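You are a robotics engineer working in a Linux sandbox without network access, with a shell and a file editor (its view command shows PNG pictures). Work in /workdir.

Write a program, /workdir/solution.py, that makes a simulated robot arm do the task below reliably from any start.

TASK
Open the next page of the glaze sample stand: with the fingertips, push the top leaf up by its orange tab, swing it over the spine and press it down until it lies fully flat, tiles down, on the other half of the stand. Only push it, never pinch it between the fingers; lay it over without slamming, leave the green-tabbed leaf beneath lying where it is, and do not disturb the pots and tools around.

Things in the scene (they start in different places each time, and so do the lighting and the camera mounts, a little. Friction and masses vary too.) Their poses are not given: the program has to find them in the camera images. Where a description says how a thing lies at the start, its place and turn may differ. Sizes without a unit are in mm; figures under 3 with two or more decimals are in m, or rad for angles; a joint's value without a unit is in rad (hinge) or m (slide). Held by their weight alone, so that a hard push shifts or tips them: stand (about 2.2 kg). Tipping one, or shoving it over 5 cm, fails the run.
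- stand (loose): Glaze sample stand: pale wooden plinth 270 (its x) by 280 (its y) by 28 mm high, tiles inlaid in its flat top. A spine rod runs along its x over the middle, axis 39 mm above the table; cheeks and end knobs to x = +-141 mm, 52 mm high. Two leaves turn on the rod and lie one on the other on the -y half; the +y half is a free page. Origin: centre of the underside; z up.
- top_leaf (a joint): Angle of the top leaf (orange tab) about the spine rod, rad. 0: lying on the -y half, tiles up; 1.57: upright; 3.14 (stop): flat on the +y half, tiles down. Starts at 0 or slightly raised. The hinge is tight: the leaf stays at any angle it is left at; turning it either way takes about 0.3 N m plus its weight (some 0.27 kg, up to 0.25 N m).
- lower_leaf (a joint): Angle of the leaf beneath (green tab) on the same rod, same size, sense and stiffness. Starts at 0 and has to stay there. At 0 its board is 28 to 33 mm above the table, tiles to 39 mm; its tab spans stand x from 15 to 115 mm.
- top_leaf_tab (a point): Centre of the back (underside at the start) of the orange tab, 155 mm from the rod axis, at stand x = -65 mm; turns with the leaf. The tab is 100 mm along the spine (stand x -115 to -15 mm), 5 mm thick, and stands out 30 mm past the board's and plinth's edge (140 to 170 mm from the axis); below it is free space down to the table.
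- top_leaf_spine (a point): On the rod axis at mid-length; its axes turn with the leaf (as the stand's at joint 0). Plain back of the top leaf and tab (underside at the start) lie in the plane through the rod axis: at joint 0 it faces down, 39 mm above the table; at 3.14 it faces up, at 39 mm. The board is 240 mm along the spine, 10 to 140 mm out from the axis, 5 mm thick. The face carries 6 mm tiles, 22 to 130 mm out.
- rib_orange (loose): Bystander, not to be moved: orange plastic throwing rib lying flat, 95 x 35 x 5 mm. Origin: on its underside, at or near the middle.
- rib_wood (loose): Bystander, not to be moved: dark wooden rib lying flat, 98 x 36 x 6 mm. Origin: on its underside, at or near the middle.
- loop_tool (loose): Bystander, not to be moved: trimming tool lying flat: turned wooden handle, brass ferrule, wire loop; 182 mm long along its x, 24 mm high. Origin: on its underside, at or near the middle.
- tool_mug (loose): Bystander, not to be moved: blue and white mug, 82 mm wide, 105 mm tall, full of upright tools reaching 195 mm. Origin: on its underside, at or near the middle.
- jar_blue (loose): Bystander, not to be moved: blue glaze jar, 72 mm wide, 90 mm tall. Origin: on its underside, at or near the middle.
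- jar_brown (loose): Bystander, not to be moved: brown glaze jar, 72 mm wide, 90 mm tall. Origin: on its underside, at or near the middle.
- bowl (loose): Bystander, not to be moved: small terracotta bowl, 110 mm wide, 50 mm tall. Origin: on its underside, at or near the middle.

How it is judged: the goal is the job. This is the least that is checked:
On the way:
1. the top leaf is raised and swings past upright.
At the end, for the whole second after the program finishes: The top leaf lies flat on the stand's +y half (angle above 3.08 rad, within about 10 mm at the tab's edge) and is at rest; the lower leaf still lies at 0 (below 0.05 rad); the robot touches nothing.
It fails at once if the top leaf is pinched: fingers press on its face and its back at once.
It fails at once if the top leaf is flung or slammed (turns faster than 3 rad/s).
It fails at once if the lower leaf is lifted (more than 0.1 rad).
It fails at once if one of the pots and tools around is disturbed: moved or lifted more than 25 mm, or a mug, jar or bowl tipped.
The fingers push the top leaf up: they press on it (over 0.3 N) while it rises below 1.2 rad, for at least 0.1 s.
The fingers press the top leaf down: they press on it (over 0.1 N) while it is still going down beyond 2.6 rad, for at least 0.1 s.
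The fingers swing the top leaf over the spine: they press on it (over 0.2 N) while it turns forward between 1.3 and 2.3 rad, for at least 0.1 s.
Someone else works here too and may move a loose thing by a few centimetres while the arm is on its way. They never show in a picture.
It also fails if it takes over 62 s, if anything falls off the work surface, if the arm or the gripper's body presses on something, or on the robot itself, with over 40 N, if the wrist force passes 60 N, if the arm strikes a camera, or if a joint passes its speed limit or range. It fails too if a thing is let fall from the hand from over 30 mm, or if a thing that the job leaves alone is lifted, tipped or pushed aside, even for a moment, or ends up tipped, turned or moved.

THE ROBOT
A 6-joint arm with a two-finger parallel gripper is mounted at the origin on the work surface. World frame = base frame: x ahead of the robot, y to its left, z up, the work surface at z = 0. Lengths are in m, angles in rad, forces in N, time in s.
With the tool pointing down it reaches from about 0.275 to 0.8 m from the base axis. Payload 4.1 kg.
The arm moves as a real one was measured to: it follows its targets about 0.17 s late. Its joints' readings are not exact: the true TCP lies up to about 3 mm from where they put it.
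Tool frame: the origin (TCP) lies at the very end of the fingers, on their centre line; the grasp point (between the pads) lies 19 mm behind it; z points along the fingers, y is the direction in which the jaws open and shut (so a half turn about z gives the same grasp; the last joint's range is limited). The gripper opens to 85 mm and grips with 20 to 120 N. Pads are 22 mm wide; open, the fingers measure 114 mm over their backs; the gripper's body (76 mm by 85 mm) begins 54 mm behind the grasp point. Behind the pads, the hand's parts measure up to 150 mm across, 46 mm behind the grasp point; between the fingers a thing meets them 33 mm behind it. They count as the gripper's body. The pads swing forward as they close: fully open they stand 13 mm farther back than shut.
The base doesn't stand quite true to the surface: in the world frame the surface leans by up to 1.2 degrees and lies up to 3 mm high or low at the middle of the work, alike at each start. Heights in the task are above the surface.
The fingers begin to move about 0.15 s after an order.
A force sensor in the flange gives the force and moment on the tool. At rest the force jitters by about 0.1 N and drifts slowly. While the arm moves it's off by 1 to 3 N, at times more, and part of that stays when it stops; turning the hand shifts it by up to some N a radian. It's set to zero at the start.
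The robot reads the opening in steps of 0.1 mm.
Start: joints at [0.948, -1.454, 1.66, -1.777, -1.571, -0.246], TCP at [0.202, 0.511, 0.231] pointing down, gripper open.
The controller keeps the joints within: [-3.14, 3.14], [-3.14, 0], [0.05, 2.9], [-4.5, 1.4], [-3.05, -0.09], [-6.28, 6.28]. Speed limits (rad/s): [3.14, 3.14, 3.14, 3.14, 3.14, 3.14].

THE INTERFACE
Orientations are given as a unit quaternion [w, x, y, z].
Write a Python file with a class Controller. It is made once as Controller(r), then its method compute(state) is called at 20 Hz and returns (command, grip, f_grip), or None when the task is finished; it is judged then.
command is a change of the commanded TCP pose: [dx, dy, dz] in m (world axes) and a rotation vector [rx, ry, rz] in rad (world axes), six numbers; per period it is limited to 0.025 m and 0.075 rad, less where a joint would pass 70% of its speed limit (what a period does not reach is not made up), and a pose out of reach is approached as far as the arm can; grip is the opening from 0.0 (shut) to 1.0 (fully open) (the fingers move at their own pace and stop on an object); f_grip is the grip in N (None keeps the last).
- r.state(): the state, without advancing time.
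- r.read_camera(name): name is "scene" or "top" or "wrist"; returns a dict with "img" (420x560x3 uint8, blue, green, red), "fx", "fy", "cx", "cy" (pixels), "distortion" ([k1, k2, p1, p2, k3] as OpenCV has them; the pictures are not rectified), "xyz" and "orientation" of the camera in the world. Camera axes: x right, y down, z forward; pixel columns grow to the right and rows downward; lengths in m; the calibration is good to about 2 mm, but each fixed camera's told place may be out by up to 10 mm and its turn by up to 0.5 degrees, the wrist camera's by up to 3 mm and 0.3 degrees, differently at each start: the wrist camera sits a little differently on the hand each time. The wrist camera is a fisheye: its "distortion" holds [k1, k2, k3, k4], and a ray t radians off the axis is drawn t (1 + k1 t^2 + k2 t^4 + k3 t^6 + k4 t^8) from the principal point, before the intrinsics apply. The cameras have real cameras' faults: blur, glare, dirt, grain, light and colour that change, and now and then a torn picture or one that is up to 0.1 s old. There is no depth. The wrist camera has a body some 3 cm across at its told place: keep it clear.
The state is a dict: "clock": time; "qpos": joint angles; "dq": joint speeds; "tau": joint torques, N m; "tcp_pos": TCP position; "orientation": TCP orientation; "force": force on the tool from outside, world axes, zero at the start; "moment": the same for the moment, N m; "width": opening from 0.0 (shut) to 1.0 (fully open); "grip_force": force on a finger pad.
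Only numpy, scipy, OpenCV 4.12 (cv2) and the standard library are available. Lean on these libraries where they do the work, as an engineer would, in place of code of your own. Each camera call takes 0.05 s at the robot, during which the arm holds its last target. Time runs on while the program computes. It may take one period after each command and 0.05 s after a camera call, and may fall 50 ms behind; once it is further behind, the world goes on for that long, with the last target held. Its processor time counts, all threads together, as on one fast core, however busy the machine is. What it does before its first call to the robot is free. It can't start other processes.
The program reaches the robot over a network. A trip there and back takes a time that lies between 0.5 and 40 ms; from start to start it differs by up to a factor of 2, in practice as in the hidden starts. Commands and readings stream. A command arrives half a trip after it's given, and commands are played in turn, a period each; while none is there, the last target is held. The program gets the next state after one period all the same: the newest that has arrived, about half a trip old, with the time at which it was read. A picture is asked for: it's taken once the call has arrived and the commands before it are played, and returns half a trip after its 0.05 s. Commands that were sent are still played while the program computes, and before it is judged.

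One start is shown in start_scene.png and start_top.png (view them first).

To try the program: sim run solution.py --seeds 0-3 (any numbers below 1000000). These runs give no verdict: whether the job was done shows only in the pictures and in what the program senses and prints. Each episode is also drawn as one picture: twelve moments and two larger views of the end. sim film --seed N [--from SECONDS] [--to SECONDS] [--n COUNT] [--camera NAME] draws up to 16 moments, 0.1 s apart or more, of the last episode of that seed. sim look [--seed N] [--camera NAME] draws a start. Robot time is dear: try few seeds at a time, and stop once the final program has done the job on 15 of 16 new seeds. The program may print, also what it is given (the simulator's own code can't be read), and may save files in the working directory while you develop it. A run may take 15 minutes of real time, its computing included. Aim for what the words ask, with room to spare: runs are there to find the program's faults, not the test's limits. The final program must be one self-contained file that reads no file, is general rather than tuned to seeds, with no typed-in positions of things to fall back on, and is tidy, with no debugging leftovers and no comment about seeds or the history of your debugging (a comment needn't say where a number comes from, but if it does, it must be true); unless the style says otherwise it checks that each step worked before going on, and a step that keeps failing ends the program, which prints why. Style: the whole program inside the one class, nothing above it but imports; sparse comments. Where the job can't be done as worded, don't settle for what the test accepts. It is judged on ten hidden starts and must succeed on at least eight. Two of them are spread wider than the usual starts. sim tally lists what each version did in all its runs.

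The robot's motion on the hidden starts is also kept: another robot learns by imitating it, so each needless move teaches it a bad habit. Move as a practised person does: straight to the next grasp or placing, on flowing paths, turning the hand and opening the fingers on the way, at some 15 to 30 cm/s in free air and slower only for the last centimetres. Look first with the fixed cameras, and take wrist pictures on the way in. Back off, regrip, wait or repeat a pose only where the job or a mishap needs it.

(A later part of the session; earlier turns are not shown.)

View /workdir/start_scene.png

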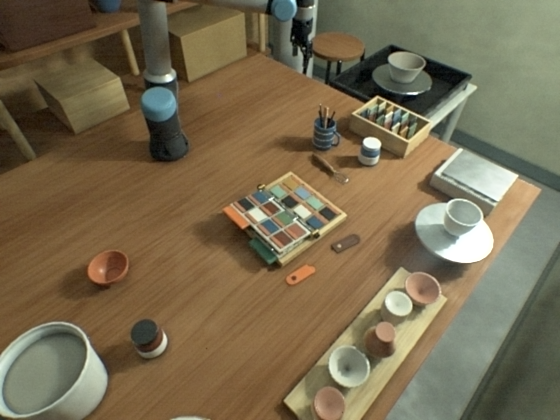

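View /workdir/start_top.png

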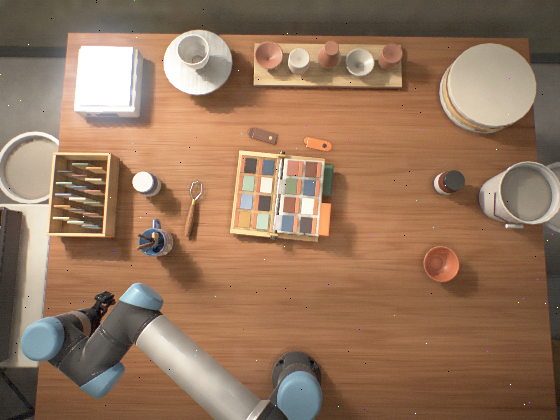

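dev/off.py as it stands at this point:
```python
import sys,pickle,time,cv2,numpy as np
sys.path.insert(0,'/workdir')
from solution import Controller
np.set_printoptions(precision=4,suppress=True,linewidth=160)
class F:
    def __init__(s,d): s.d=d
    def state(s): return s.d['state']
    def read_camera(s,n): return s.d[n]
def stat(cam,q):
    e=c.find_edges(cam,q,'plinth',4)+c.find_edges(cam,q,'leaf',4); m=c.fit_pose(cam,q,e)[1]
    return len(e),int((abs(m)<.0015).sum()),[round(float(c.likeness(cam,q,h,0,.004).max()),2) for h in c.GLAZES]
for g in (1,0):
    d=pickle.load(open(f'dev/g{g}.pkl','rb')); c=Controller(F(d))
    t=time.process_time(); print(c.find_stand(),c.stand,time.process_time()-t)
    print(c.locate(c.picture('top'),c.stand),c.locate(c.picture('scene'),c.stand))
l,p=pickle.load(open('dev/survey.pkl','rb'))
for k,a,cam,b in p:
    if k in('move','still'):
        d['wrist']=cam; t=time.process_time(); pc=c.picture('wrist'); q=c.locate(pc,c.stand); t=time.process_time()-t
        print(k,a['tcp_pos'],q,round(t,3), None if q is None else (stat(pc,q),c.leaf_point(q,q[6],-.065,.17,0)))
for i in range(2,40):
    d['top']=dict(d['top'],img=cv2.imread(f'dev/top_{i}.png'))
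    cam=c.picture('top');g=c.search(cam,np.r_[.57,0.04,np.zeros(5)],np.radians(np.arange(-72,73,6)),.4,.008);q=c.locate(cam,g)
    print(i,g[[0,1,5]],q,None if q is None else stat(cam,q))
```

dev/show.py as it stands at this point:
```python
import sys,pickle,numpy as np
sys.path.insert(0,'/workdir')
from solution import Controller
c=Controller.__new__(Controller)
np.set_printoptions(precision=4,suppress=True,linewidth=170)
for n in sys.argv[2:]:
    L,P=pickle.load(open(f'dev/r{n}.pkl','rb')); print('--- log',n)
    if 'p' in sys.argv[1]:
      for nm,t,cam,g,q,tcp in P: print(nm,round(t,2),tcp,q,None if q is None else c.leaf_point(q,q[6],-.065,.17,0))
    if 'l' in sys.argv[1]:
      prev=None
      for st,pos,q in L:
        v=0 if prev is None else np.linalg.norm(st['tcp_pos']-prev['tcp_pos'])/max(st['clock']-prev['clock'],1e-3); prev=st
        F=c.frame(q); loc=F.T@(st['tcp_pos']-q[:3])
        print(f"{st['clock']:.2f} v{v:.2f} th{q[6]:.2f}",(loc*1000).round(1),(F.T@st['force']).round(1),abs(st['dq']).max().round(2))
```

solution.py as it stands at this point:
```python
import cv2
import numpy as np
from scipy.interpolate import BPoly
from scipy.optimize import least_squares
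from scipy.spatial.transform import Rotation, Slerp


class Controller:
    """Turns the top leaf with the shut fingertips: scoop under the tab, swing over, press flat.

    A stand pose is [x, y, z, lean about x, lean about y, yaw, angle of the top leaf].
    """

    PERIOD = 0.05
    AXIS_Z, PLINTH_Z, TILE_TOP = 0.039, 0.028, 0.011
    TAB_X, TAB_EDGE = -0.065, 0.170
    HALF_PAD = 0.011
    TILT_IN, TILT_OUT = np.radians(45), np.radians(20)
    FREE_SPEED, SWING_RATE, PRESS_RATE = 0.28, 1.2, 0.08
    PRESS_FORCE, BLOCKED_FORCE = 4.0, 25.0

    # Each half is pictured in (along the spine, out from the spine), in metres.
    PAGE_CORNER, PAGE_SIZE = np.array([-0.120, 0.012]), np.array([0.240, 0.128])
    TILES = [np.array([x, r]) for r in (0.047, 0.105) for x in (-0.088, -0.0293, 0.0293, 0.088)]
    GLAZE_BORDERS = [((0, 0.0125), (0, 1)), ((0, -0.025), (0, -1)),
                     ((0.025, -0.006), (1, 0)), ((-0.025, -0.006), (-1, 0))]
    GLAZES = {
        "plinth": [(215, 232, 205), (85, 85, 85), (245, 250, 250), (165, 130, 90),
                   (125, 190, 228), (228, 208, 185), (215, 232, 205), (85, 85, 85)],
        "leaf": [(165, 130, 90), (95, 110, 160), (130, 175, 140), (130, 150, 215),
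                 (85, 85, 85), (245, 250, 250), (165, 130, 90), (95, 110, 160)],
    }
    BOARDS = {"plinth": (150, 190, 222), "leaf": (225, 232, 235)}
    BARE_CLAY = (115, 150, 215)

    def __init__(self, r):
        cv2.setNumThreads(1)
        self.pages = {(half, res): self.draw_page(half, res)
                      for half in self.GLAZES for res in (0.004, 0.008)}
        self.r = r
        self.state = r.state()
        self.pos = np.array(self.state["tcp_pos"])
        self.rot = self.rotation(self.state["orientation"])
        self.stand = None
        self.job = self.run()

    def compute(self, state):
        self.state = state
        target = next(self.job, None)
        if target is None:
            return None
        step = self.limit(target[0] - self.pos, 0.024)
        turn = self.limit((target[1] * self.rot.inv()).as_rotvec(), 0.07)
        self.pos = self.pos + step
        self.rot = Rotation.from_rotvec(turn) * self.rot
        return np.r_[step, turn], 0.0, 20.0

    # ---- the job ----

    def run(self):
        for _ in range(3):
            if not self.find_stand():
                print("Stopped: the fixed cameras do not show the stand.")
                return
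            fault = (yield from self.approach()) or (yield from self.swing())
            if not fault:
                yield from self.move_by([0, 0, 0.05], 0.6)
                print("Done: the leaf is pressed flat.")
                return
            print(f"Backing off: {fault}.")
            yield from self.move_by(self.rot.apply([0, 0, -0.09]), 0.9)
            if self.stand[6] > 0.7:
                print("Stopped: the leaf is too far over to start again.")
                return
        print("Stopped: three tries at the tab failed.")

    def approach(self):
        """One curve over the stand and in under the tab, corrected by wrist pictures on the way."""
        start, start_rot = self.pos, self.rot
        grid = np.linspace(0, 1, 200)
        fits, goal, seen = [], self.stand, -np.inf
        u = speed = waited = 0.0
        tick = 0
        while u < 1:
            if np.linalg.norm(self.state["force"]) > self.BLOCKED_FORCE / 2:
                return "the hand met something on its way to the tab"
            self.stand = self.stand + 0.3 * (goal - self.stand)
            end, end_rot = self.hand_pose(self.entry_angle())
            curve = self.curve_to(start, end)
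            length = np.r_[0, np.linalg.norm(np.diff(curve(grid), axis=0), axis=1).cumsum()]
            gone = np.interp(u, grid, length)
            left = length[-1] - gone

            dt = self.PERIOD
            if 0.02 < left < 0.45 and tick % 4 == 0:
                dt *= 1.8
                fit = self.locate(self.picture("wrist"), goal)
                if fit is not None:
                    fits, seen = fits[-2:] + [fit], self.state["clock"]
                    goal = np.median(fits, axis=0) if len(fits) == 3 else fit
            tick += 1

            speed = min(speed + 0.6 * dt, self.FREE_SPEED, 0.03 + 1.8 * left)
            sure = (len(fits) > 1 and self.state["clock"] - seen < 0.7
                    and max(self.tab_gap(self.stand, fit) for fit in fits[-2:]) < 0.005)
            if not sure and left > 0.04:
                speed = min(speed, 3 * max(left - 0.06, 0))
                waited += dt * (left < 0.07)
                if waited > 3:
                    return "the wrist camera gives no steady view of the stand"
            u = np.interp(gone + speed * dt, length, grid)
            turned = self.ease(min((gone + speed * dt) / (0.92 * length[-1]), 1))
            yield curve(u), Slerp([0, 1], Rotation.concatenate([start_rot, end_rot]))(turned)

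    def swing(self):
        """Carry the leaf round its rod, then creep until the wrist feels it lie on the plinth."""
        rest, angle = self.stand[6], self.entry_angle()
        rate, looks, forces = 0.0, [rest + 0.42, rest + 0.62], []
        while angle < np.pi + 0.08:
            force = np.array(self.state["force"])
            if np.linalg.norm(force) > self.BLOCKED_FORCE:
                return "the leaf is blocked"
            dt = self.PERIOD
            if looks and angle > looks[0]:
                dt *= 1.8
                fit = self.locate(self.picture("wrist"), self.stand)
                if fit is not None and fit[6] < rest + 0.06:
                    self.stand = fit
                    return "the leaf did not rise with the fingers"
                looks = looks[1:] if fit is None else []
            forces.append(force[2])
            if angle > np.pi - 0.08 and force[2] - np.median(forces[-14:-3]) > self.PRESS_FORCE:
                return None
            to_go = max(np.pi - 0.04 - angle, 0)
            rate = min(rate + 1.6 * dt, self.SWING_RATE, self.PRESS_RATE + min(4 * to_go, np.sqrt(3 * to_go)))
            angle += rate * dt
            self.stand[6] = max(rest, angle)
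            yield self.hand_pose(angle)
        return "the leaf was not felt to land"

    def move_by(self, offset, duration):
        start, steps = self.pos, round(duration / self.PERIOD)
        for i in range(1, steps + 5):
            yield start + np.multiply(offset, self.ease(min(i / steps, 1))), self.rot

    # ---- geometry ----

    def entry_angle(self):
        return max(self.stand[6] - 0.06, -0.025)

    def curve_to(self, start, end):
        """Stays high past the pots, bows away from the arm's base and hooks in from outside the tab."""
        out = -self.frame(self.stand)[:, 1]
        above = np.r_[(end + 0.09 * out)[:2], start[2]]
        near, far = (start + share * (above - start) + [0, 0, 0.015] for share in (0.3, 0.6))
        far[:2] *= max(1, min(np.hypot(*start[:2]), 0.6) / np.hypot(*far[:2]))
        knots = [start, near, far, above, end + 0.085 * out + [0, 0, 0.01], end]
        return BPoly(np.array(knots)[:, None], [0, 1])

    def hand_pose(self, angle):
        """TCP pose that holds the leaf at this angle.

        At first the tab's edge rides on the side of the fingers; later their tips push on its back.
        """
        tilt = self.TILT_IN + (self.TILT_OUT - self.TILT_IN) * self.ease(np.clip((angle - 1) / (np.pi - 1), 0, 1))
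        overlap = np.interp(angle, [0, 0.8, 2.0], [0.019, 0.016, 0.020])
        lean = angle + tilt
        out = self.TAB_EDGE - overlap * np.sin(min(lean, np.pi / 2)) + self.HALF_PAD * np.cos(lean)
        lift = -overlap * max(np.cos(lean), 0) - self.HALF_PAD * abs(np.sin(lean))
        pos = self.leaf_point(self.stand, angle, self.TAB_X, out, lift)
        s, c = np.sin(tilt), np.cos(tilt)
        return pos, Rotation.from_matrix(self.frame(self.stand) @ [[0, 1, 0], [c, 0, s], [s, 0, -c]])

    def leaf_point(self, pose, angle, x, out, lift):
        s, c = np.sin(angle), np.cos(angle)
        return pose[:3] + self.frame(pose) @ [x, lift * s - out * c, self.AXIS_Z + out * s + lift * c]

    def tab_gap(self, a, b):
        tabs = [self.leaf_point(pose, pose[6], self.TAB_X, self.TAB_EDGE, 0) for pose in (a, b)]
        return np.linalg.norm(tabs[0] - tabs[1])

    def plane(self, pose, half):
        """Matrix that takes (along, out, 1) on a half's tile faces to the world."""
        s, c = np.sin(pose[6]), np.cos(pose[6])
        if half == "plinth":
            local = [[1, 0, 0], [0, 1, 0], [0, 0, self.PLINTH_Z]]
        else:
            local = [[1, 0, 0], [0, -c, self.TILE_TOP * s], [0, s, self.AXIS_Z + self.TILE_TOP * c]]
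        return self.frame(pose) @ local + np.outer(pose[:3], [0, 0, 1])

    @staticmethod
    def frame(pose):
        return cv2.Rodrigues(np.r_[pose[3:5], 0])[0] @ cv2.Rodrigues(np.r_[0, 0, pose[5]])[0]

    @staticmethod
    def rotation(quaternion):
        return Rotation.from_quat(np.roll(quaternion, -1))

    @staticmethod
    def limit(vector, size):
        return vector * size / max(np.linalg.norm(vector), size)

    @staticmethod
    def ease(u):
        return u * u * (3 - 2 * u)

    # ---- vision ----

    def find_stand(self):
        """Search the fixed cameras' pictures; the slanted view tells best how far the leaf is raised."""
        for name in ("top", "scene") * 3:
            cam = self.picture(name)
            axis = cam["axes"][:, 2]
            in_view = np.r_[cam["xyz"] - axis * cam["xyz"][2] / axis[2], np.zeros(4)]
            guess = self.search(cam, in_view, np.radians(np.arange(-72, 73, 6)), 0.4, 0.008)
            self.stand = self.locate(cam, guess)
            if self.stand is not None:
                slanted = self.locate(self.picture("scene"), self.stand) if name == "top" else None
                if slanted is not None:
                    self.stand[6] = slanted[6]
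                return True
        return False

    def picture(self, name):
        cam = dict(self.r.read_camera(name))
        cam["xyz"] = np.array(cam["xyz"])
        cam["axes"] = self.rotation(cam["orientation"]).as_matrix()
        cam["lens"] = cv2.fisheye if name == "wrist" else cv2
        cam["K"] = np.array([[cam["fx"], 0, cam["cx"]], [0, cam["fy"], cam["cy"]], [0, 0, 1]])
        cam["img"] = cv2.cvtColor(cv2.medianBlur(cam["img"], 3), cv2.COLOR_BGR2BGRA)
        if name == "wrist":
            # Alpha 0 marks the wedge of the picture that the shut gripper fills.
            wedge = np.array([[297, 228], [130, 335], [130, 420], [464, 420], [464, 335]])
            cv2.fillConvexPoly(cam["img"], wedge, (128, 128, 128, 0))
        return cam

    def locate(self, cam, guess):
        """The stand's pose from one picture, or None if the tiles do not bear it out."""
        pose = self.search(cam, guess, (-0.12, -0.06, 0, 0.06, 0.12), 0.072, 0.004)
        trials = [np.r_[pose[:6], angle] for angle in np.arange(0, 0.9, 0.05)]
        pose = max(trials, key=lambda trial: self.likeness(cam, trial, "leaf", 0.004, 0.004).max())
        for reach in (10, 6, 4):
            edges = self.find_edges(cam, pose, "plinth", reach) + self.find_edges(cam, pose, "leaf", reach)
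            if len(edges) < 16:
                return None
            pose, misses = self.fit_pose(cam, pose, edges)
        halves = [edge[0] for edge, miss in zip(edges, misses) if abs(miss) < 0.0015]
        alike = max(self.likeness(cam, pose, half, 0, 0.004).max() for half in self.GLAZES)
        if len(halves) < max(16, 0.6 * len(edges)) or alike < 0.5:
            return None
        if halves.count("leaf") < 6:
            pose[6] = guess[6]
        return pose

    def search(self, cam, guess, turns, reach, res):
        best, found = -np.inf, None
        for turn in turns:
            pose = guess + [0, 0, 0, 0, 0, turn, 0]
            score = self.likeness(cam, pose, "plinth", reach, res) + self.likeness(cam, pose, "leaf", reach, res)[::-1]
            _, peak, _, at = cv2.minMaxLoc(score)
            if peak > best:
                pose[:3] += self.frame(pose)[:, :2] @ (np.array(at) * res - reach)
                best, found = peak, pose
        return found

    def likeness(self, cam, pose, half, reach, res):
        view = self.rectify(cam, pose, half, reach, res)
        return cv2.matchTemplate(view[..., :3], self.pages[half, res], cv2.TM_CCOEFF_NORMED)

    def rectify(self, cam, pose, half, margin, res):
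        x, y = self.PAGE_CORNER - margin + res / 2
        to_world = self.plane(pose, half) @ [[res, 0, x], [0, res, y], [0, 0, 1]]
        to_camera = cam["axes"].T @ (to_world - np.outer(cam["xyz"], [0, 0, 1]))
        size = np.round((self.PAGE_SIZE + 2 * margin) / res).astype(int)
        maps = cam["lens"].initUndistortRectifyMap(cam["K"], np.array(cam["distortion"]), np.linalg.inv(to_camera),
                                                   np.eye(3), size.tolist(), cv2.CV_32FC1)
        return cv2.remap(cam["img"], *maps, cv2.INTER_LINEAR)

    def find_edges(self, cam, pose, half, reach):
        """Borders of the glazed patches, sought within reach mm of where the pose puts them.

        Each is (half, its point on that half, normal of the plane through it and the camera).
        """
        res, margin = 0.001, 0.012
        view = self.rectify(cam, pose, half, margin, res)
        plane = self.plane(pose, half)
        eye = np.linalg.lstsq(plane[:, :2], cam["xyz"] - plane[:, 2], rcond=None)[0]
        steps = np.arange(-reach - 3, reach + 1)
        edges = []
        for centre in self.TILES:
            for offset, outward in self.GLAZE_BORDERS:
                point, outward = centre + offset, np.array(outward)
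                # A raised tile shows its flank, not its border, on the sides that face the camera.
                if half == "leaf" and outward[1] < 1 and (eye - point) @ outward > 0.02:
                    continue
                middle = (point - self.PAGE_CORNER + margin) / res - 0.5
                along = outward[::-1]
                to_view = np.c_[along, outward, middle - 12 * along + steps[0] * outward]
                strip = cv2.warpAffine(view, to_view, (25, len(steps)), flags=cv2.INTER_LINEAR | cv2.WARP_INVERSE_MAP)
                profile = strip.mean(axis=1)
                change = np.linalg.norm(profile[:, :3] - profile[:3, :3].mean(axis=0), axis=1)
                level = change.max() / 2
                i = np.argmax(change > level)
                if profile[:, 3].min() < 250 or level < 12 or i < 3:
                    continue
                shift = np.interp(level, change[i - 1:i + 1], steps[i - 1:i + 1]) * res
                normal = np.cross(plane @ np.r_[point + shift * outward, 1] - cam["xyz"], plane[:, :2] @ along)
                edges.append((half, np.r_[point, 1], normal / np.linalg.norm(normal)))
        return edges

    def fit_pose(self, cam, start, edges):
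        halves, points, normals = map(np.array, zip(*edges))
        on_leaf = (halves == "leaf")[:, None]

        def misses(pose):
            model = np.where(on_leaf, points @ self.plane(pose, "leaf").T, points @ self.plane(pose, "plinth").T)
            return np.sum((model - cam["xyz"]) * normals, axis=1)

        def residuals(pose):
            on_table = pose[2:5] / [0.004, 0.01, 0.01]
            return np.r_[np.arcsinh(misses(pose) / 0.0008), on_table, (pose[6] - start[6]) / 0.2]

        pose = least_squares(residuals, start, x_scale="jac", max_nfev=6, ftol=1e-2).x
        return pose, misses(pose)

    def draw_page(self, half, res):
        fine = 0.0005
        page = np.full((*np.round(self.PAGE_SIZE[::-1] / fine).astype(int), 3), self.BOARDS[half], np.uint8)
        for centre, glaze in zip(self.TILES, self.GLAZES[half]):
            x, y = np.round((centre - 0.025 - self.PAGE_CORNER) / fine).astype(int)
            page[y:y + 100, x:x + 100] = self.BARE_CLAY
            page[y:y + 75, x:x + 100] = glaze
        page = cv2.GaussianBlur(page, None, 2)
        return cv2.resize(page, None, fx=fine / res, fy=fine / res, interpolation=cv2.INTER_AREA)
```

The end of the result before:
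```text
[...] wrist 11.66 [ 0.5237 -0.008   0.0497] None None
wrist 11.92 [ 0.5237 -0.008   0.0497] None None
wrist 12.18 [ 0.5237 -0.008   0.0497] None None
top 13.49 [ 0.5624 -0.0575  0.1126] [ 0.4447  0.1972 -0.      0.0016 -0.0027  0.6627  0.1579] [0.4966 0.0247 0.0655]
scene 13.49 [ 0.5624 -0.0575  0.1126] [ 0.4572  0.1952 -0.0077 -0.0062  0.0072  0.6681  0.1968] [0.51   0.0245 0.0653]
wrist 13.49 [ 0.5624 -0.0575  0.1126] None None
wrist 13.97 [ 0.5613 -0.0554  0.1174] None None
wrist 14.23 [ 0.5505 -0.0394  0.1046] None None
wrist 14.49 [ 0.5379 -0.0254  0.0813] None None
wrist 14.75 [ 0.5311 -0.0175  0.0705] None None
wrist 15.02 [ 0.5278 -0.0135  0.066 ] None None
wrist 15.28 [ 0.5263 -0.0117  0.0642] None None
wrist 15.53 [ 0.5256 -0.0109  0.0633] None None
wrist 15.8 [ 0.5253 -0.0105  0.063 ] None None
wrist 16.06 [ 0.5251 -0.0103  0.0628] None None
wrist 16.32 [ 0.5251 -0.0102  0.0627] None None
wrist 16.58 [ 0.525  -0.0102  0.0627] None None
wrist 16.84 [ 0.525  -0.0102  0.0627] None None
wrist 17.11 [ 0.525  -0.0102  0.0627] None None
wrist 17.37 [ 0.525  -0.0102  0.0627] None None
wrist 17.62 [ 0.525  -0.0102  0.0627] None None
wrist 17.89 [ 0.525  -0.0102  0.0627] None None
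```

```bash
cd /workdir; cat > dev/fail.py <<'E'
import sys,pickle,cv2,numpy as np
sys.path.insert(0,'/workdir')
from solution import Controller
np.set_printoptions(precision=4,suppress=True,linewidth=170)
class Fake:
    def state(s): return pickle.load(open('dev/g0.pkl','rb'))['state']
c=Controller(Fake()); rows=[]
for n,i in eval(sys.argv[1]):
    L,P=pickle.load(open(f'dev/r{n}.pkl','rb')); nm,t,cam,g,q,tcp=P[i]; cam['lens']=cv2.fisheye if nm=='wrist' else cv2
    s=c.search(cam,g,(-.12,-.06,0,.06,.12),.072,.004)
    print(n,i,t,g,s,[c.likeness(cam,g,h,0,.004).max() for h in c.GLAZES],[len(c.find_edges(cam,g,h,6)) for h in c.GLAZES])
    row=[cam['img'][40:300,100:500,:3]]
    for h in c.GLAZES:
        v=c.rectify(cam,g,h,0.014,0.0006)[...,:3].copy()
        for ce in c.TILES:
            x,y=np.round((ce-.025-c.PAGE_CORNER+.014)/.0006).astype(int); cv2.rectangle(v,(x,y),(x+83,y+62),(0,0,255))
        row.append(v)
    rows.append(np.hstack(row))
cv2.imwrite('dev/m.png',np.vstack(rows))
E
python3 dev/fail.py "[(4,7),(4,12),(2,7),(2,9),(1,8),(1,9)]"
```

View /workdir/dev/m.png

```text
4 7 2.9417 [ 0.4451  0.2008 -0.003   0.0025 -0.012   0.6935  0.1997] [ 0.4445  0.1951 -0.003   0.0025 -0.012   0.6935  0.1997] [np.float32(0.40869135), np.float32(0.2523858)] [32, 27]
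4 12 4.25 [ 0.4451  0.2008 -0.003   0.0025 -0.012   0.6935  0.1997] [ 0.4445  0.1951 -0.003   0.0025 -0.012   0.6935  0.1997] [np.float32(0.3767809), np.float32(0.16660827)] [29, 27]
2 7 3.7417 [ 0.5181 -0.0445 -0.0006 -0.0012 -0.0125  0.2979  0.1454] [ 0.5155 -0.0495 -0.0006 -0.0012 -0.0125  0.2979  0.1454] [np.float32(0.46133277), np.float32(0.25511956)] [32, 28]
2 9 4.2583 [ 0.5181 -0.0445 -0.0006 -0.0012 -0.0125  0.2979  0.1454] [ 0.5116 -0.0507 -0.0007 -0.0012 -0.0125  0.2979  0.1454] [np.float32(0.3063223), np.float32(0.18575728)] [30, 26]
1 8 3.4 [ 0.5197  0.1059 -0.0031 -0.0022 -0.0253 -0.0251  0.0249] [ 0.5156  0.102  -0.0032 -0.0022 -0.0253 -0.0251  0.0249] [np.float32(0.39353496), np.float32(0.33659354)] [29, 27]
1 9 3.6667 [ 0.5197  0.1059 -0.0031 -0.0022 -0.0253 -0.0251  0.0249] [ 0.5156  0.102  -0.0032 -0.0022 -0.0253 -0.0251  0.0249] [np.float32(0.37844446), np.float32(0.3055851)] [26, 27]
```

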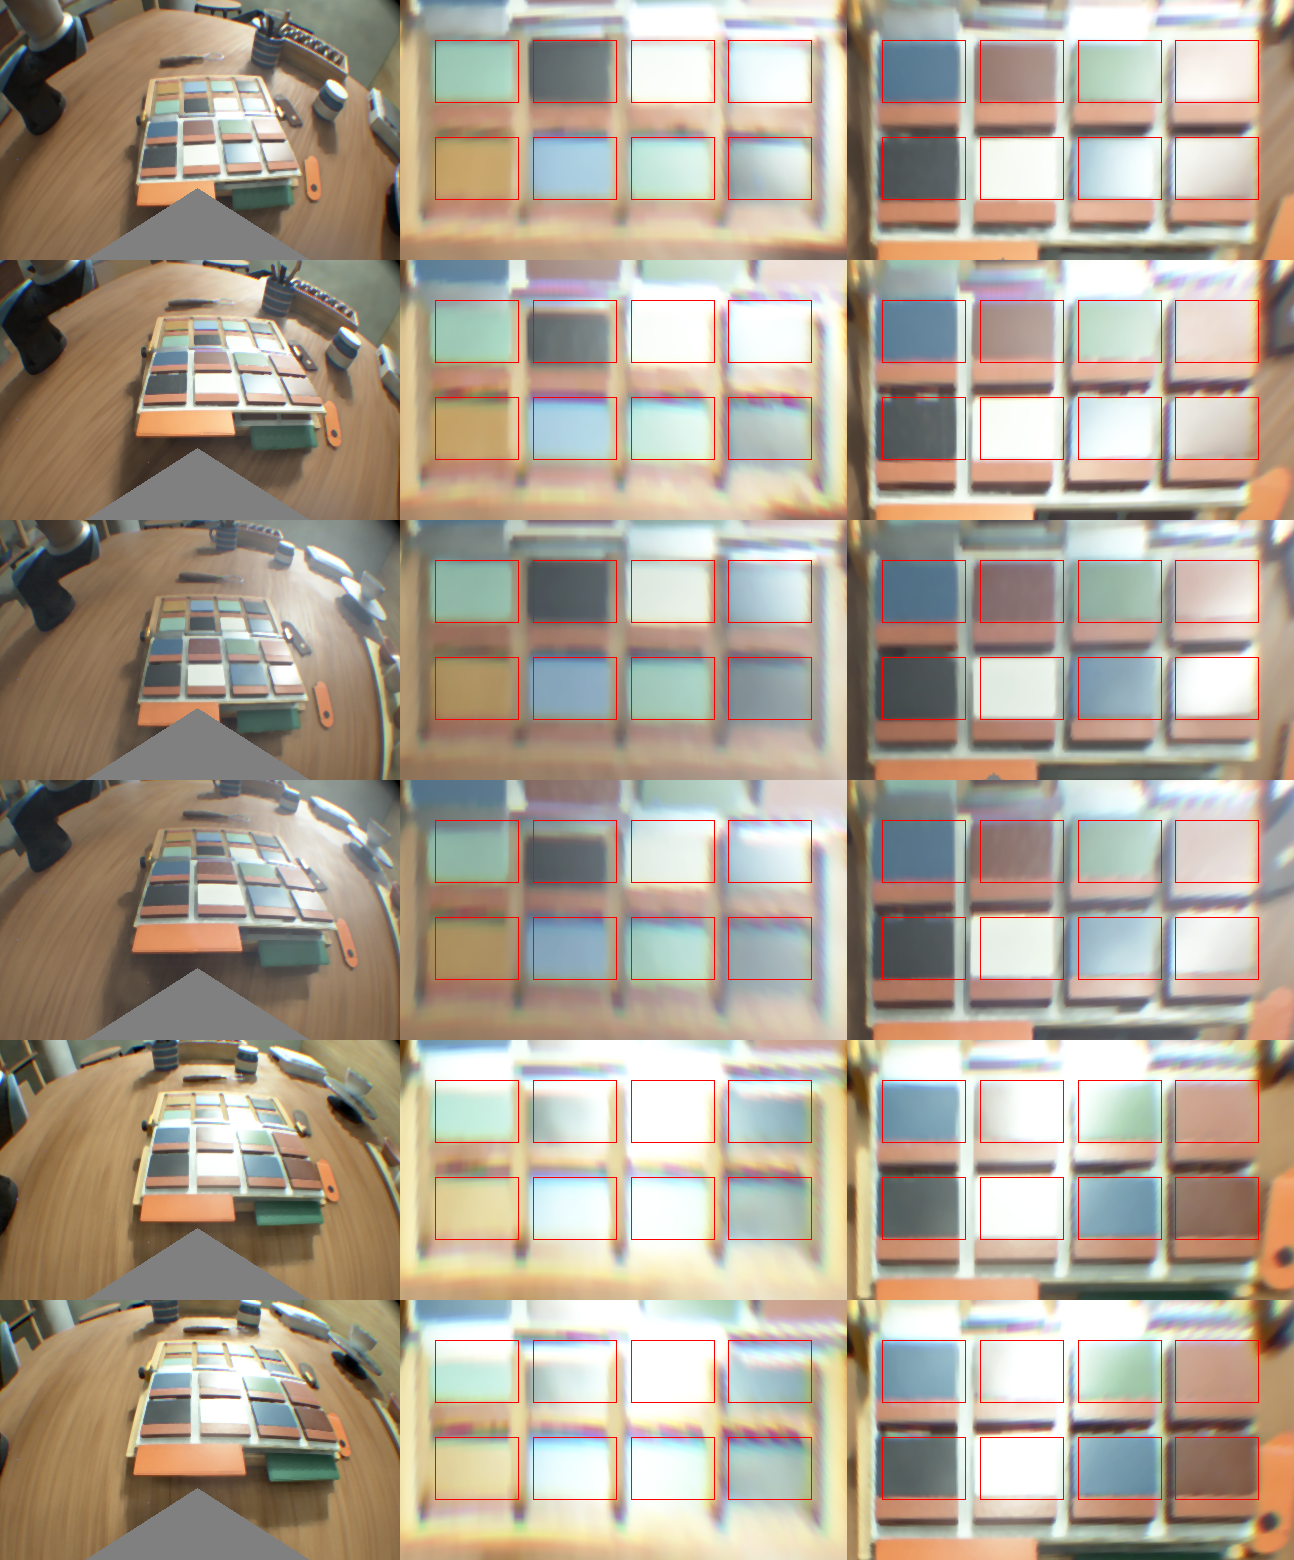

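```bash
cd /workdir; cat > dev/ba2.py <<'E'
import sys,pickle,cv2,numpy as np
sys.path.insert(0,'/workdir')
from solution import Controller
from scipy.optimize import least_squares
from scipy.spatial.transform import Rotation as R
np.set_printoptions(precision=4,suppress=True,linewidth=170)
class Fake:
    def state(s): return pickle.load(open('dev/g0.pkl','rb'))['state']
c=Controller(Fake())
for n in sys.argv[1:]:
    L,P=pickle.load(open(f'dev/r{n}.pkl','rb')); obs=[]
    for nm,t,cam,g,q,tcp in P:
        if nm!='wrist' or q is None or q[6]>.27: continue
        cam['lens']=cv2.fisheye; ql=q
        e=c.find_edges(cam,q,'plinth',4)+c.find_edges(cam,q,'leaf',4); h,Q,N=map(np.array,zip(*e))
        obs.append((cam,h=='leaf',Q,N@cam['axes']))
    def res(x):
        out=[]
        for pc,lf,Q,N in obs:
            A=pc['axes']@R.from_rotvec(x[10:13]).as_matrix(); o=pc['xyz']+pc['axes']@x[7:10]
            M=np.where(lf[:,None],Q@c.plane(x[:7],'leaf').T,Q@c.plane(x[:7],'plinth').T)
            out.append(np.sum((M-o)*(N@A.T),1))
        return np.r_[np.concatenate(out)*1000,x[7:10]/.005]
    s=least_squares(res,np.r_[ql,np.zeros(6)],loss='soft_l1');print(n,s.x[:7],s.x[7:10],s.x[10:],np.median(abs(s.fun)).round(2),'yaw fixed',P[0][4][5].round(3),P[1][4][5].round(3))
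E
python3 dev/ba2.py 0 1 2 3 4
cat > dev/feat.py <<'E'
exec(open('dev/ba2.py').read().split('for n in sys')[0])
def f0(im,res): return im[...,:3].astype('f4')
def mk(w,sig):
    def f(im,res):
        x=cv2.transform(im[...,:3].astype('f4'),np.array([[w/3,w/3,w/3],[-1,0,1],[-.7,1.4,-.7]]))
        return x-cv2.GaussianBlur(x,None,sig/res) if sig else x
    return f
for name,f in [('raw',f0)]+[((w,s),mk(w,s)) for w in (0,.3,.6,1) for s in (0,.02)]:
    out=[]
    for n in range(5):
        L,P=pickle.load(open(f'dev/r{n}.pkl','rb'))
        for nm,t,cam,g,q,tcp in P[3:11]:
            if t>4.5: continue
            cam['lens']=cv2.fisheye;g=g if q is None else q
            S=[cv2.matchTemplate(f(c.rectify(cam,g,h,.072,.004),.004),f(c.pages[h,.004],.004),cv2.TM_CCOEFF_NORMED) for h in c.GLAZES]
            s=(S[0]+S[1][::-1])/2; pk=s[15:22,15:22].max(); at=np.unravel_index(s[15:22,15:22].argmax(),(7,7)); s[13:24,13:24]=-1
            out.append((pk,pk-s.max(),np.hypot(at[0]-3,at[1]-3)))
    o=np.array(out);print(name,np.percentile(o[:,0],[0,10,50]),np.percentile(o[:,1],[0,10,50]),o[:,2].mean().round(2),o[:,2].max().round(1))
E
python3 dev/feat.py
```

```text
0 [ 0.569  -0.049  -0.0042  0.006  -0.0121 -0.5372  0.1762] [-0.0007  0.0007  0.004 ] [ 0.0053 -0.0074  0.0279] 0.56 yaw fixed -0.548 -0.551
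1 [ 0.5196  0.1067  0.      0.0068 -0.0234 -0.0558  0.0215] [-0.0012  0.0002 -0.0025] [ 0.0111 -0.0012  0.031 ] 0.47 yaw fixed -0.048 -0.042
2 [ 0.5155 -0.0477 -0.0005 -0.0054 -0.0213  0.2702  0.1325] [-0.0006  0.0004 -0.001 ] [-0.003  -0.0055  0.0289] 0.52 yaw fixed 0.264 0.272
3 [ 0.6359  0.06    0.0097  0.0148 -0.0089  0.0471  0.1236] [-0.0014 -0.0141 -0.0059] [0.0111 0.0011 0.0416] 0.65 yaw fixed 0.057 0.076
4 [ 0.4472  0.2002 -0.0015  0.0098 -0.0342  0.6651  0.1774] [-0.0021  0.0012 -0.0014] [0.002  0.0092 0.0248] 0.47 yaw fixed 0.663 0.668
raw [0.312  0.3601 0.5356] [0.1339 0.1676 0.2724] 0.58 2.2
(0, 0) [0.4703 0.6635 0.774 ] [0.1142 0.2341 0.2991] 0.3 2.0
(0, 0.02) [0.4067 0.5769 0.7033] [0.1401 0.2353 0.3104] 0.3 2.0
(0.3, 0) [0.4659 0.6385 0.7493] [0.1189 0.2294 0.2953] 0.3 2.0
(0.3, 0.02) [0.4038 0.5515 0.6973] [0.1427 0.2333 0.3112] 0.3 2.0
(0.6, 0) [0.4549 0.5734 0.7007] [0.1306 0.2181 0.2939] 0.3 2.0
(0.6, 0.02) [0.3955 0.506  0.6634] [0.1483 0.2272 0.3175] 0.35 2.0
(1, 0) [0.4374 0.4814 0.6419] [0.1487 0.2005 0.3028] 0.32 2.0
(1, 0.02) [0.3796 0.4331 0.6151] [0.1551 0.2182 0.3277] 0.32 2.0
```

```bash
cd /workdir; python3 - <<'E'
s=open('solution.py').read()
def rep(a,b):
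    global s
    assert s.count(a)==1,a
    s=s.replace(a,b)
a=s.index("    def approach("); b=s.index("    def move_by(")
s=s[:a]+'''    def approach(self):
        """One curve over the stand and in under the tab, corrected by wrist pictures on the way."""
        start, start_rot = self.pos, self.rot
        grid = np.linspace(0, 1, 200)
        fits, goal, seen = [], self.stand, -np.inf
        u = speed = waited = 0.0
        tick = 0
        while u < 1:
            if np.linalg.norm(self.force_jump()) > self.KNOCK_FORCE:
                return "the hand met something on its way to the tab"
            self.stand = self.stand + 0.3 * (goal - self.stand)
            end, end_rot = self.hand_pose(self.entry_angle())
            curve = self.curve_to(start, end)
            length = np.r_[0, np.linalg.norm(np.diff(curve(grid), axis=0), axis=1).cumsum()]
            gone = np.interp(u, grid, length)
            left = length[-1] - gone

            # A picture holds the arm for a moment; longer steps on either side of it keep the pace even.
            dt = self.PERIOD
            if 0.015 < left < 0.42:
                tick += 1
                dt *= 1.45 if tick % 5 in (1, 2) else 1
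                fit = self.locate(self.picture("wrist"), goal) if tick % 5 == 2 else None
                if fit is not None:
                    fits, seen = fits[-2:] + [fit], self.state["clock"]
                    goal = np.median(fits, axis=0) if len(fits) == 3 else fit

            hurried = np.abs(self.state["dq"]).max() > self.JOINT_RATE
            speed = min(speed + (-0.2 if hurried else 0.6) * dt, self.FREE_SPEED, 0.03 + 2 * left)
            agree = [self.tab_gap(self.stand, fit) < 0.006 for fit in fits]
            fresh = self.state["clock"] - seen < 0.8 or waited > 1
            if left > 0.04 and not (sum(agree) > 1 and agree[-1] and fresh):
                speed = min(speed, 3 * max(left - 0.06, 0))
                waited += dt * (left < 0.07)
                if waited > 3:
                    return "the wrist camera gives no steady view of the stand"
            gone += max(speed, 0) * dt
            u = np.interp(gone, length, grid)
            turned = self.ease(min(gone / (0.94 * length[-1]), 1))
            yield curve(u), Slerp([0, 1], Rotation.concatenate([start_rot, end_rot]))(turned)
        if np.linalg.norm(self.state["tcp_pos"] - self.pos) > 0.018:
            return "the hand did not get under the tab"
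        return None

    def swing(self):
        """Carry the leaf round its rod, then creep until the wrist feels it lie on the plinth."""
        rest, angle = self.stand[6], self.entry_angle()
        rate, looks = 0.0, [rest + 0.42, rest + 0.62]
        while angle < np.pi + 0.08:
            if angle > np.pi - 0.07 and self.force_jump()[2] > self.PRESS_FORCE:
                return None
            if np.linalg.norm(self.state["force"]) > self.BLOCKED_FORCE:
                return "the leaf is blocked"
            dt = self.PERIOD
            if looks and angle > looks[0]:
                dt *= 1.6
                fit = self.locate(self.picture("wrist"), np.r_[self.stand[:6], angle - 0.18])
                if fit is not None and fit[6] < rest + 0.08:
                    self.stand = fit
                    return "the leaf did not rise with the fingers"
                looks = looks[1:] if fit is None else []
            to_go = max(np.pi - 0.04 - angle, 0)
            rate = min(rate + 1.6 * dt, self.SWING_RATE, self.PRESS_RATE + min(4 * to_go, np.sqrt(3 * to_go)))
            angle += rate * dt
            self.stand[6] = max(rest, angle)
            yield self.hand_pose(angle)
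        return "the leaf was not felt to land"

    def force_jump(self):
        """The wrist force above its recent level, which drifts as the hand turns."""
        return self.forces[-1] - np.median(self.forces[-14:-3], axis=0)

'''+s[b:]
rep('''        self.state = state
''','''        self.state = state
        self.forces = self.forces[-13:] + [np.array(state["force"])]
''')
rep('''        self.stand = None
''','''        self.forces = [np.zeros(3)] * 14
        self.stand = None
''')
rep('''    PRESS_FORCE, BLOCKED_FORCE = 4.0, 25.0
''','''    JOINT_RATE = 1.15
    PRESS_FORCE, KNOCK_FORCE, BLOCKED_FORCE = 4.0, 12.0, 28.0
    WRIST_ROLL = 0.029  # measured turn of the wrist picture against the camera's told pose
''')
rep('''            yield from self.move_by(self.rot.apply([0, 0, -0.09]), 0.9)
''','''            yield from self.move_by(self.rot.apply([0, 0, -0.09]), 0.9)
            self.pos, self.rot = np.array(self.state["tcp_pos"]), self.rotation(self.state["orientation"])
''')
rep("range(1, steps + 5)","range(1, steps + 5)")
rep('''            # Alpha 0''','''            cam["axes"] = cam["axes"] @ Rotation.from_euler("z", self.WRIST_ROLL).as_matrix()
            # Alpha 0''')
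rep('''        trials = [np.r_[pose[:6], angle] for angle in np.arange(0, 0.9, 0.05)]
        pose = max(trials, key=lambda trial: self.likeness(cam, trial, "leaf", 0.004, 0.004).max())
''','''        if np.linalg.norm(pose[:3] - guess[:3]) < 0.007 and abs(pose[5] - guess[5]) < 0.07:
            pose = guess
        trials = [np.r_[pose[:6], angle] for angle in np.arange(0, 0.9, 0.06)]
        pose = max(trials, key=lambda trial: self.likeness(cam, trial, "leaf", 0, 0.004).max())
''')
rep("cv2.matchTemplate(view[..., :3], self.pages","cv2.matchTemplate(self.tints(view), self.pages")
rep('''        return cv2.resize(page, None, fx=fine / res, fy=fine / res, interpolation=cv2.INTER_AREA)
''','''        return self.tints(cv2.resize(page, None, fx=fine / res, fy=fine / res, interpolation=cv2.INTER_AREA))

    @staticmethod
    def tints(image):
        """Mostly hue and little brightness, because lamps glare white on the glaze."""
        mix = np.array([[0.12, 0.12, 0.12], [-1, 0, 1], [-0.7, 1.4, -0.7]])
        return cv2.transform(image[..., :3].astype(np.float32), mix)
''')
rep("alike < 0.5","alike < 0.45")
rep("[0.004, 0.01, 0.01]","[0.004, 0.012, 0.012]")
open('solution.py','w').write(s)
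E
cat > dev/replay.py <<'E'
exec(open('dev/ba2.py').read().split('for n in sys')[0])
import time
for n in sys.argv[1:]:
    L,P=pickle.load(open(f'dev/r{n}.pkl','rb')); g=P[0][4].copy(); g[6]=P[1][4][6]; fits=[]; print('--',n)
    for nm,t,cam,g0,q0,tcp in P[2:20]:
        if nm!='wrist': continue
        cam['lens']=cv2.fisheye
        if int(n)<5: cam['axes']=cam['axes']@R.from_euler('z',.029).as_matrix()
        t0=time.process_time();q=c.locate(cam,g);t0=time.process_time()-t0
        if q is not None:
            fits=fits[-2:]+[q]; g=np.median(fits,0) if len(fits)==3 else q
            e=c.find_edges(cam,q,'plinth',4)+c.find_edges(cam,q,'leaf',4); m=c.fit_pose(cam,q,e)[1]
            print(round(t,1),q,c.leaf_point(q,q[6],-.065,.17,0),len(e),(abs(m)<.0015).sum(),[round(float(c.likeness(cam,q,h,0,.004).max()),2) for h in c.GLAZES],round(t0,3))
        else: print(round(t,1),None)
E
export OMP_NUM_THREADS=1 OPENBLAS_NUM_THREADS=1; python3 dev/replay.py 0 1 2 3 4;  python3 dev/off.py | tail -38 | grep -c None; python3 dev/off.py | grep '^11 '
```

```text
-- 0
1.8 [ 0.5724 -0.0528  0.0031 -0.0114 -0.0183 -0.539   0.1619] [ 0.4293 -0.1627  0.0682] 45 41 [0.89, 0.75] 0.051
2.1 [ 0.5711 -0.053   0.0027 -0.0072 -0.0143 -0.5406  0.167 ] [ 0.4282 -0.1628  0.0687] 48 44 [0.9, 0.78] 0.048
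2.4 [ 0.5703 -0.0531  0.0024 -0.0056 -0.0163 -0.5413  0.1761] [ 0.4273 -0.1626  0.0694] 54 50 [0.91, 0.81] 0.048
2.6 [ 0.57   -0.0533  0.0018 -0.0047 -0.0158 -0.5428  0.1743] [ 0.4268 -0.1628  0.0686] 54 49 [0.92, 0.86] 0.047
2.9 [ 0.5696 -0.0536  0.0015 -0.0058 -0.0155 -0.5447  0.1762] [ 0.4262 -0.1627  0.0687] 54 50 [0.91, 0.89] 0.047
3.1 [ 0.5693 -0.0543  0.0013 -0.0037 -0.0114 -0.5403  0.1799] [ 0.4267 -0.164   0.0695] 56 48 [0.89, 0.88] 0.048
3.4 [ 0.5697 -0.0542 -0.0001 -0.0016 -0.0104 -0.5389  0.1828] [ 0.4274 -0.1642  0.0685] 56 51 [0.86, 0.86] 0.048
3.7 [ 0.5707 -0.0524 -0.0007 -0.0086 -0.0087 -0.5367  0.155 ] [ 0.4284 -0.163   0.0643] 56 52 [0.83, 0.84] 0.048
5.0 [ 0.57   -0.053   0.0002  0.0022 -0.0112 -0.5386  0.4348] [ 0.4339 -0.1522  0.109 ] 57 54 [0.86, 0.84] 0.048
-- 1
1.8 [ 0.5188  0.1034  0.0021  0.0005 -0.005  -0.0563  0.0432] [ 0.4441 -0.0625  0.048 ] 34 32 [0.92, 0.47] 0.045
2.1 [ 0.5202  0.1029 -0.0008  0.0003 -0.0094 -0.0523  0.0432] [ 0.4459 -0.0633  0.0448] 32 31 [0.93, 0.47] 0.044
2.4 [ 0.5207  0.1032 -0.002  -0.0041 -0.0122 -0.0498 -0.004 ] [ 0.4468 -0.0632  0.0362] 35 32 [0.95, 0.54] 0.045
2.6 [ 0.5209  0.1035 -0.003  -0.0061 -0.0157 -0.0511  0.0063] [ 0.4467 -0.0627  0.0369] 44 40 [0.93, 0.71] 0.046
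2.9 [ 0.5209  0.1042 -0.0038 -0.004  -0.019  -0.0525  0.0218] [ 0.4462 -0.0619  0.0381] 53 49 [0.81, 0.82] 0.047
3.1 [ 0.5208  0.1047 -0.0042 -0.0008 -0.021  -0.0525  0.0311] [ 0.4461 -0.0616  0.0386] 51 44 [0.69, 0.79] 0.047
3.4 [ 0.5206  0.1062 -0.004  -0.0046 -0.0185 -0.0518  0.0166] [ 0.4462 -0.06    0.0373] 52 47 [0.6, 0.7] 0.048
3.7 [ 0.52    0.1056 -0.003   0.0016 -0.0159 -0.0467  0.0287] [ 0.4465 -0.0612  0.0394] 52 45 [0.56, 0.64] 0.049
4.9 [ 0.52    0.1063 -0.0027  0.0003 -0.0194 -0.0519  0.2415] [ 0.445  -0.0552  0.0754] 52 47 [0.66, 0.69] 0.05
5.1 [ 0.5201  0.1063 -0.0031  0.0022 -0.0186 -0.0588  0.4524] [ 0.4442 -0.0427  0.1085] 52 48 [0.71, 0.78] 0.049
-- 2
2.4 None
2.7 [ 0.5183 -0.046  -0.0011  0.0009 -0.0026  0.2752  0.1454] [ 0.5013 -0.2256  0.0623] 19 18 [0.79, 0.13] 0.047
3.0 [ 0.5182 -0.045  -0.0016 -0.0034 -0.0039  0.2779  0.1454] [ 0.5016 -0.2244  0.0625] 30 30 [0.91, 0.29] 0.045
3.2 [ 0.5176 -0.0458 -0.0002 -0.004  -0.0109  0.2694  0.1137] [ 0.4992 -0.2257  0.0586] 39 34 [0.91, 0.59] 0.045
3.5 [ 0.5176 -0.0454 -0.0007  0.0007 -0.0204  0.2688  0.1445] [ 0.4983 -0.2249  0.0622] 51 45 [0.85, 0.76] 0.048
3.7 [ 0.5177 -0.0457 -0.001   0.0035 -0.0162  0.2699  0.1545] [ 0.4988 -0.2251  0.0633] 55 51 [0.78, 0.71] 0.049
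4.0 [ 0.5175 -0.0464 -0.0001 -0.0004 -0.0161  0.2705  0.1485] [ 0.4988 -0.2258  0.0638] 57 48 [0.73, 0.68] 0.05
4.3 [ 0.5174 -0.0458  0.0001 -0.0002 -0.0167  0.2689  0.1439] [ 0.4983 -0.2253  0.0632] 56 48 [0.68, 0.62] 0.05
5.6 [ 0.5174 -0.046   0.001   0.0014 -0.0166  0.2698  0.3781] [ 0.4952 -0.2158  0.1021] 57 52 [0.71, 0.76] 0.049
5.8 [ 0.5172 -0.0454  0.0007  0.0047 -0.0158  0.2684  0.5844] [ 0.49   -0.2     0.1324] 54 49 [0.75, 0.76] 0.048
-- 3
2.2 [ 0.6429  0.0419  0.0004  0.0057 -0.0106  0.0632  0.0886] [ 0.5881 -0.1315  0.0529] 36 34 [0.93, 0.57] 0.047
2.5 [ 0.6365  0.0464  0.0005  0.0002 -0.0123  0.0578  0.0851] [ 0.5807 -0.1265  0.0532] 35 34 [0.94, 0.59] 0.048
2.8 [ 0.6373  0.0466 -0.0011 -0.0055 -0.0138  0.059   0.0756] [ 0.5817 -0.1262  0.0509] 41 41 [0.95, 0.64] 0.047
3.0 [ 0.6376  0.0468 -0.0022 -0.0061 -0.0139  0.0605  0.0785] [ 0.5822 -0.126   0.0504] 46 43 [0.93, 0.77] 0.049
3.3 [ 0.6372  0.047  -0.0025 -0.0071 -0.0132  0.0583  0.096 ] [ 0.5815 -0.1253  0.0533] 53 50 [0.8, 0.83] 0.05
3.5 [ 0.6371  0.0476 -0.0032 -0.0086 -0.0097  0.0588  0.1038] [ 0.5816 -0.1246  0.0544] 54 52 [0.69, 0.73] 0.051
3.8 [ 0.6368  0.0473 -0.0039  0.0055 -0.0145  0.0579  0.1341] [ 0.5808 -0.125   0.056 ] 54 54 [0.65, 0.69] 0.049
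4.1 [ 0.6368  0.0479 -0.0037  0.0095 -0.0149  0.0613  0.1299] [ 0.5813 -0.1249  0.0549] 57 56 [0.62, 0.66] 0.051
4.3 [ 0.6369  0.0479 -0.0036  0.0085 -0.0135  0.06    0.1319] [ 0.5813 -0.1248  0.0555] 56 54 [0.62, 0.65] 0.051
4.6 [ 0.6367  0.0477 -0.0034  0.0069 -0.0142  0.0605  0.129 ] [ 0.5811 -0.1249  0.0555] 57 56 [0.62, 0.65] 0.051
4.8 [ 0.6367  0.0479 -0.0037  0.006  -0.0145  0.0601  0.1291] [ 0.5811 -0.1247  0.0554] 56 53 [0.6, 0.65] 0.051
6.2 [ 0.6369  0.0483 -0.0021 -0.0054 -0.0163  0.0597  0.3304] [ 0.58   -0.1156  0.092 ] 58 57 [0.7, 0.78] 0.053
-- 4
1.6 [ 0.4442  0.2001 -0.0023  0.001  -0.0036  0.6555  0.1997] [0.4939 0.0283 0.0704] 20 20 [0.71, 0.45] 0.048
1.9 [ 0.4445  0.2002 -0.0027 -0.0001 -0.0083  0.6576  0.1997] [0.4943 0.0286 0.0704] 26 25 [0.9, 0.41] 0.047
2.2 [ 0.445   0.2004 -0.0031  0.0001 -0.0123  0.6642  0.1997] [0.4957 0.0292 0.0702] 37 35 [0.96, 0.41] 0.047
2.4 [ 0.4451  0.2003 -0.003  -0.0024 -0.0126  0.6654  0.1433] [0.497  0.0279 0.0613] 43 41 [0.93, 0.66] 0.048
2.7 [ 0.4456  0.2006 -0.0033  0.0063 -0.019   0.669   0.1988] [0.4966 0.0291 0.0691] 54 45 [0.86, 0.72] 0.049
2.9 [ 0.4462  0.1999 -0.0026  0.0034 -0.0094  0.6703  0.2016] [0.498  0.0287 0.0704] 57 45 [0.76, 0.67] 0.049
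3.2 [ 0.4459  0.1997 -0.0026  0.0078 -0.0058  0.6659  0.2051] [0.4972 0.0281 0.07  ] 56 50 [0.7, 0.65] 0.05
3.5 [ 0.4462  0.1994 -0.0025  0.0073 -0.0081  0.6647  0.2061] [0.4971 0.0278 0.0704] 58 45 [0.7, 0.63] 0.051
3.7 [ 0.4464  0.1993 -0.0021  0.007  -0.0117  0.6642  0.2015] [0.497  0.0276 0.0703] 57 45 [0.68, 0.61] 0.052
4.0 [ 0.4462  0.1995 -0.0022  0.0055 -0.0092  0.6653  0.1997] [0.4972 0.0278 0.0701] 56 48 [0.68, 0.6] 0.052
4.2 [ 0.4462  0.1995 -0.0021  0.0062 -0.0115  0.6644  0.1965] [0.497  0.0278 0.0696] 57 46 [0.67, 0.6] 0.05
4.5 [ 0.4464  0.1994 -0.0021  0.0071 -0.0122  0.6643  0.2002] [0.497  0.0276 0.0701] 56 45 [0.67, 0.6] 0.05
4.8 [ 0.4463  0.1994 -0.0021  0.0068 -0.0126  0.6644  0.1996] [0.497  0.0276 0.0701] 57 48 [0.67, 0.59] 0.049
5.0 [ 0.4465  0.1992 -0.002   0.0071 -0.0124  0.6646  0.2012] [0.4972 0.0275 0.0704] 57 48 [0.67, 0.6] 0.049
5.3 [ 0.4463  0.1993 -0.0021  0.0062 -0.0115  0.6645  0.2001] [0.497  0.0276 0.0702] 56 47 [0.68, 0.6] 0.051
5.6 [ 0.4463  0.1993 -0.0022  0.0064 -0.0113  0.6646  0.2005] [0.497  0.0276 0.0702] 56 47 [0.68, 0.6] 0.049
5.8 [ 0.4463  0.1993 -0.0021  0.0063 -0.0112  0.6646  0.2   ] [0.4971 0.0276 0.0702] 56 47 [0.67, 0.6] 0.05
6.1 [ 0.4463  0.1993 -0.0022  0.0063 -0.0112  0.6646  0.1998] [0.497  0.0276 0.0701] 56 47 [0.68, 0.59] 0.05
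0
11 [0.522 0.088 0.   ] [ 0.5204  0.082  -0.0123 -0.0067  0.0055 -0.0575  0.0932] (40, 29, [0.68, 0.79])
```

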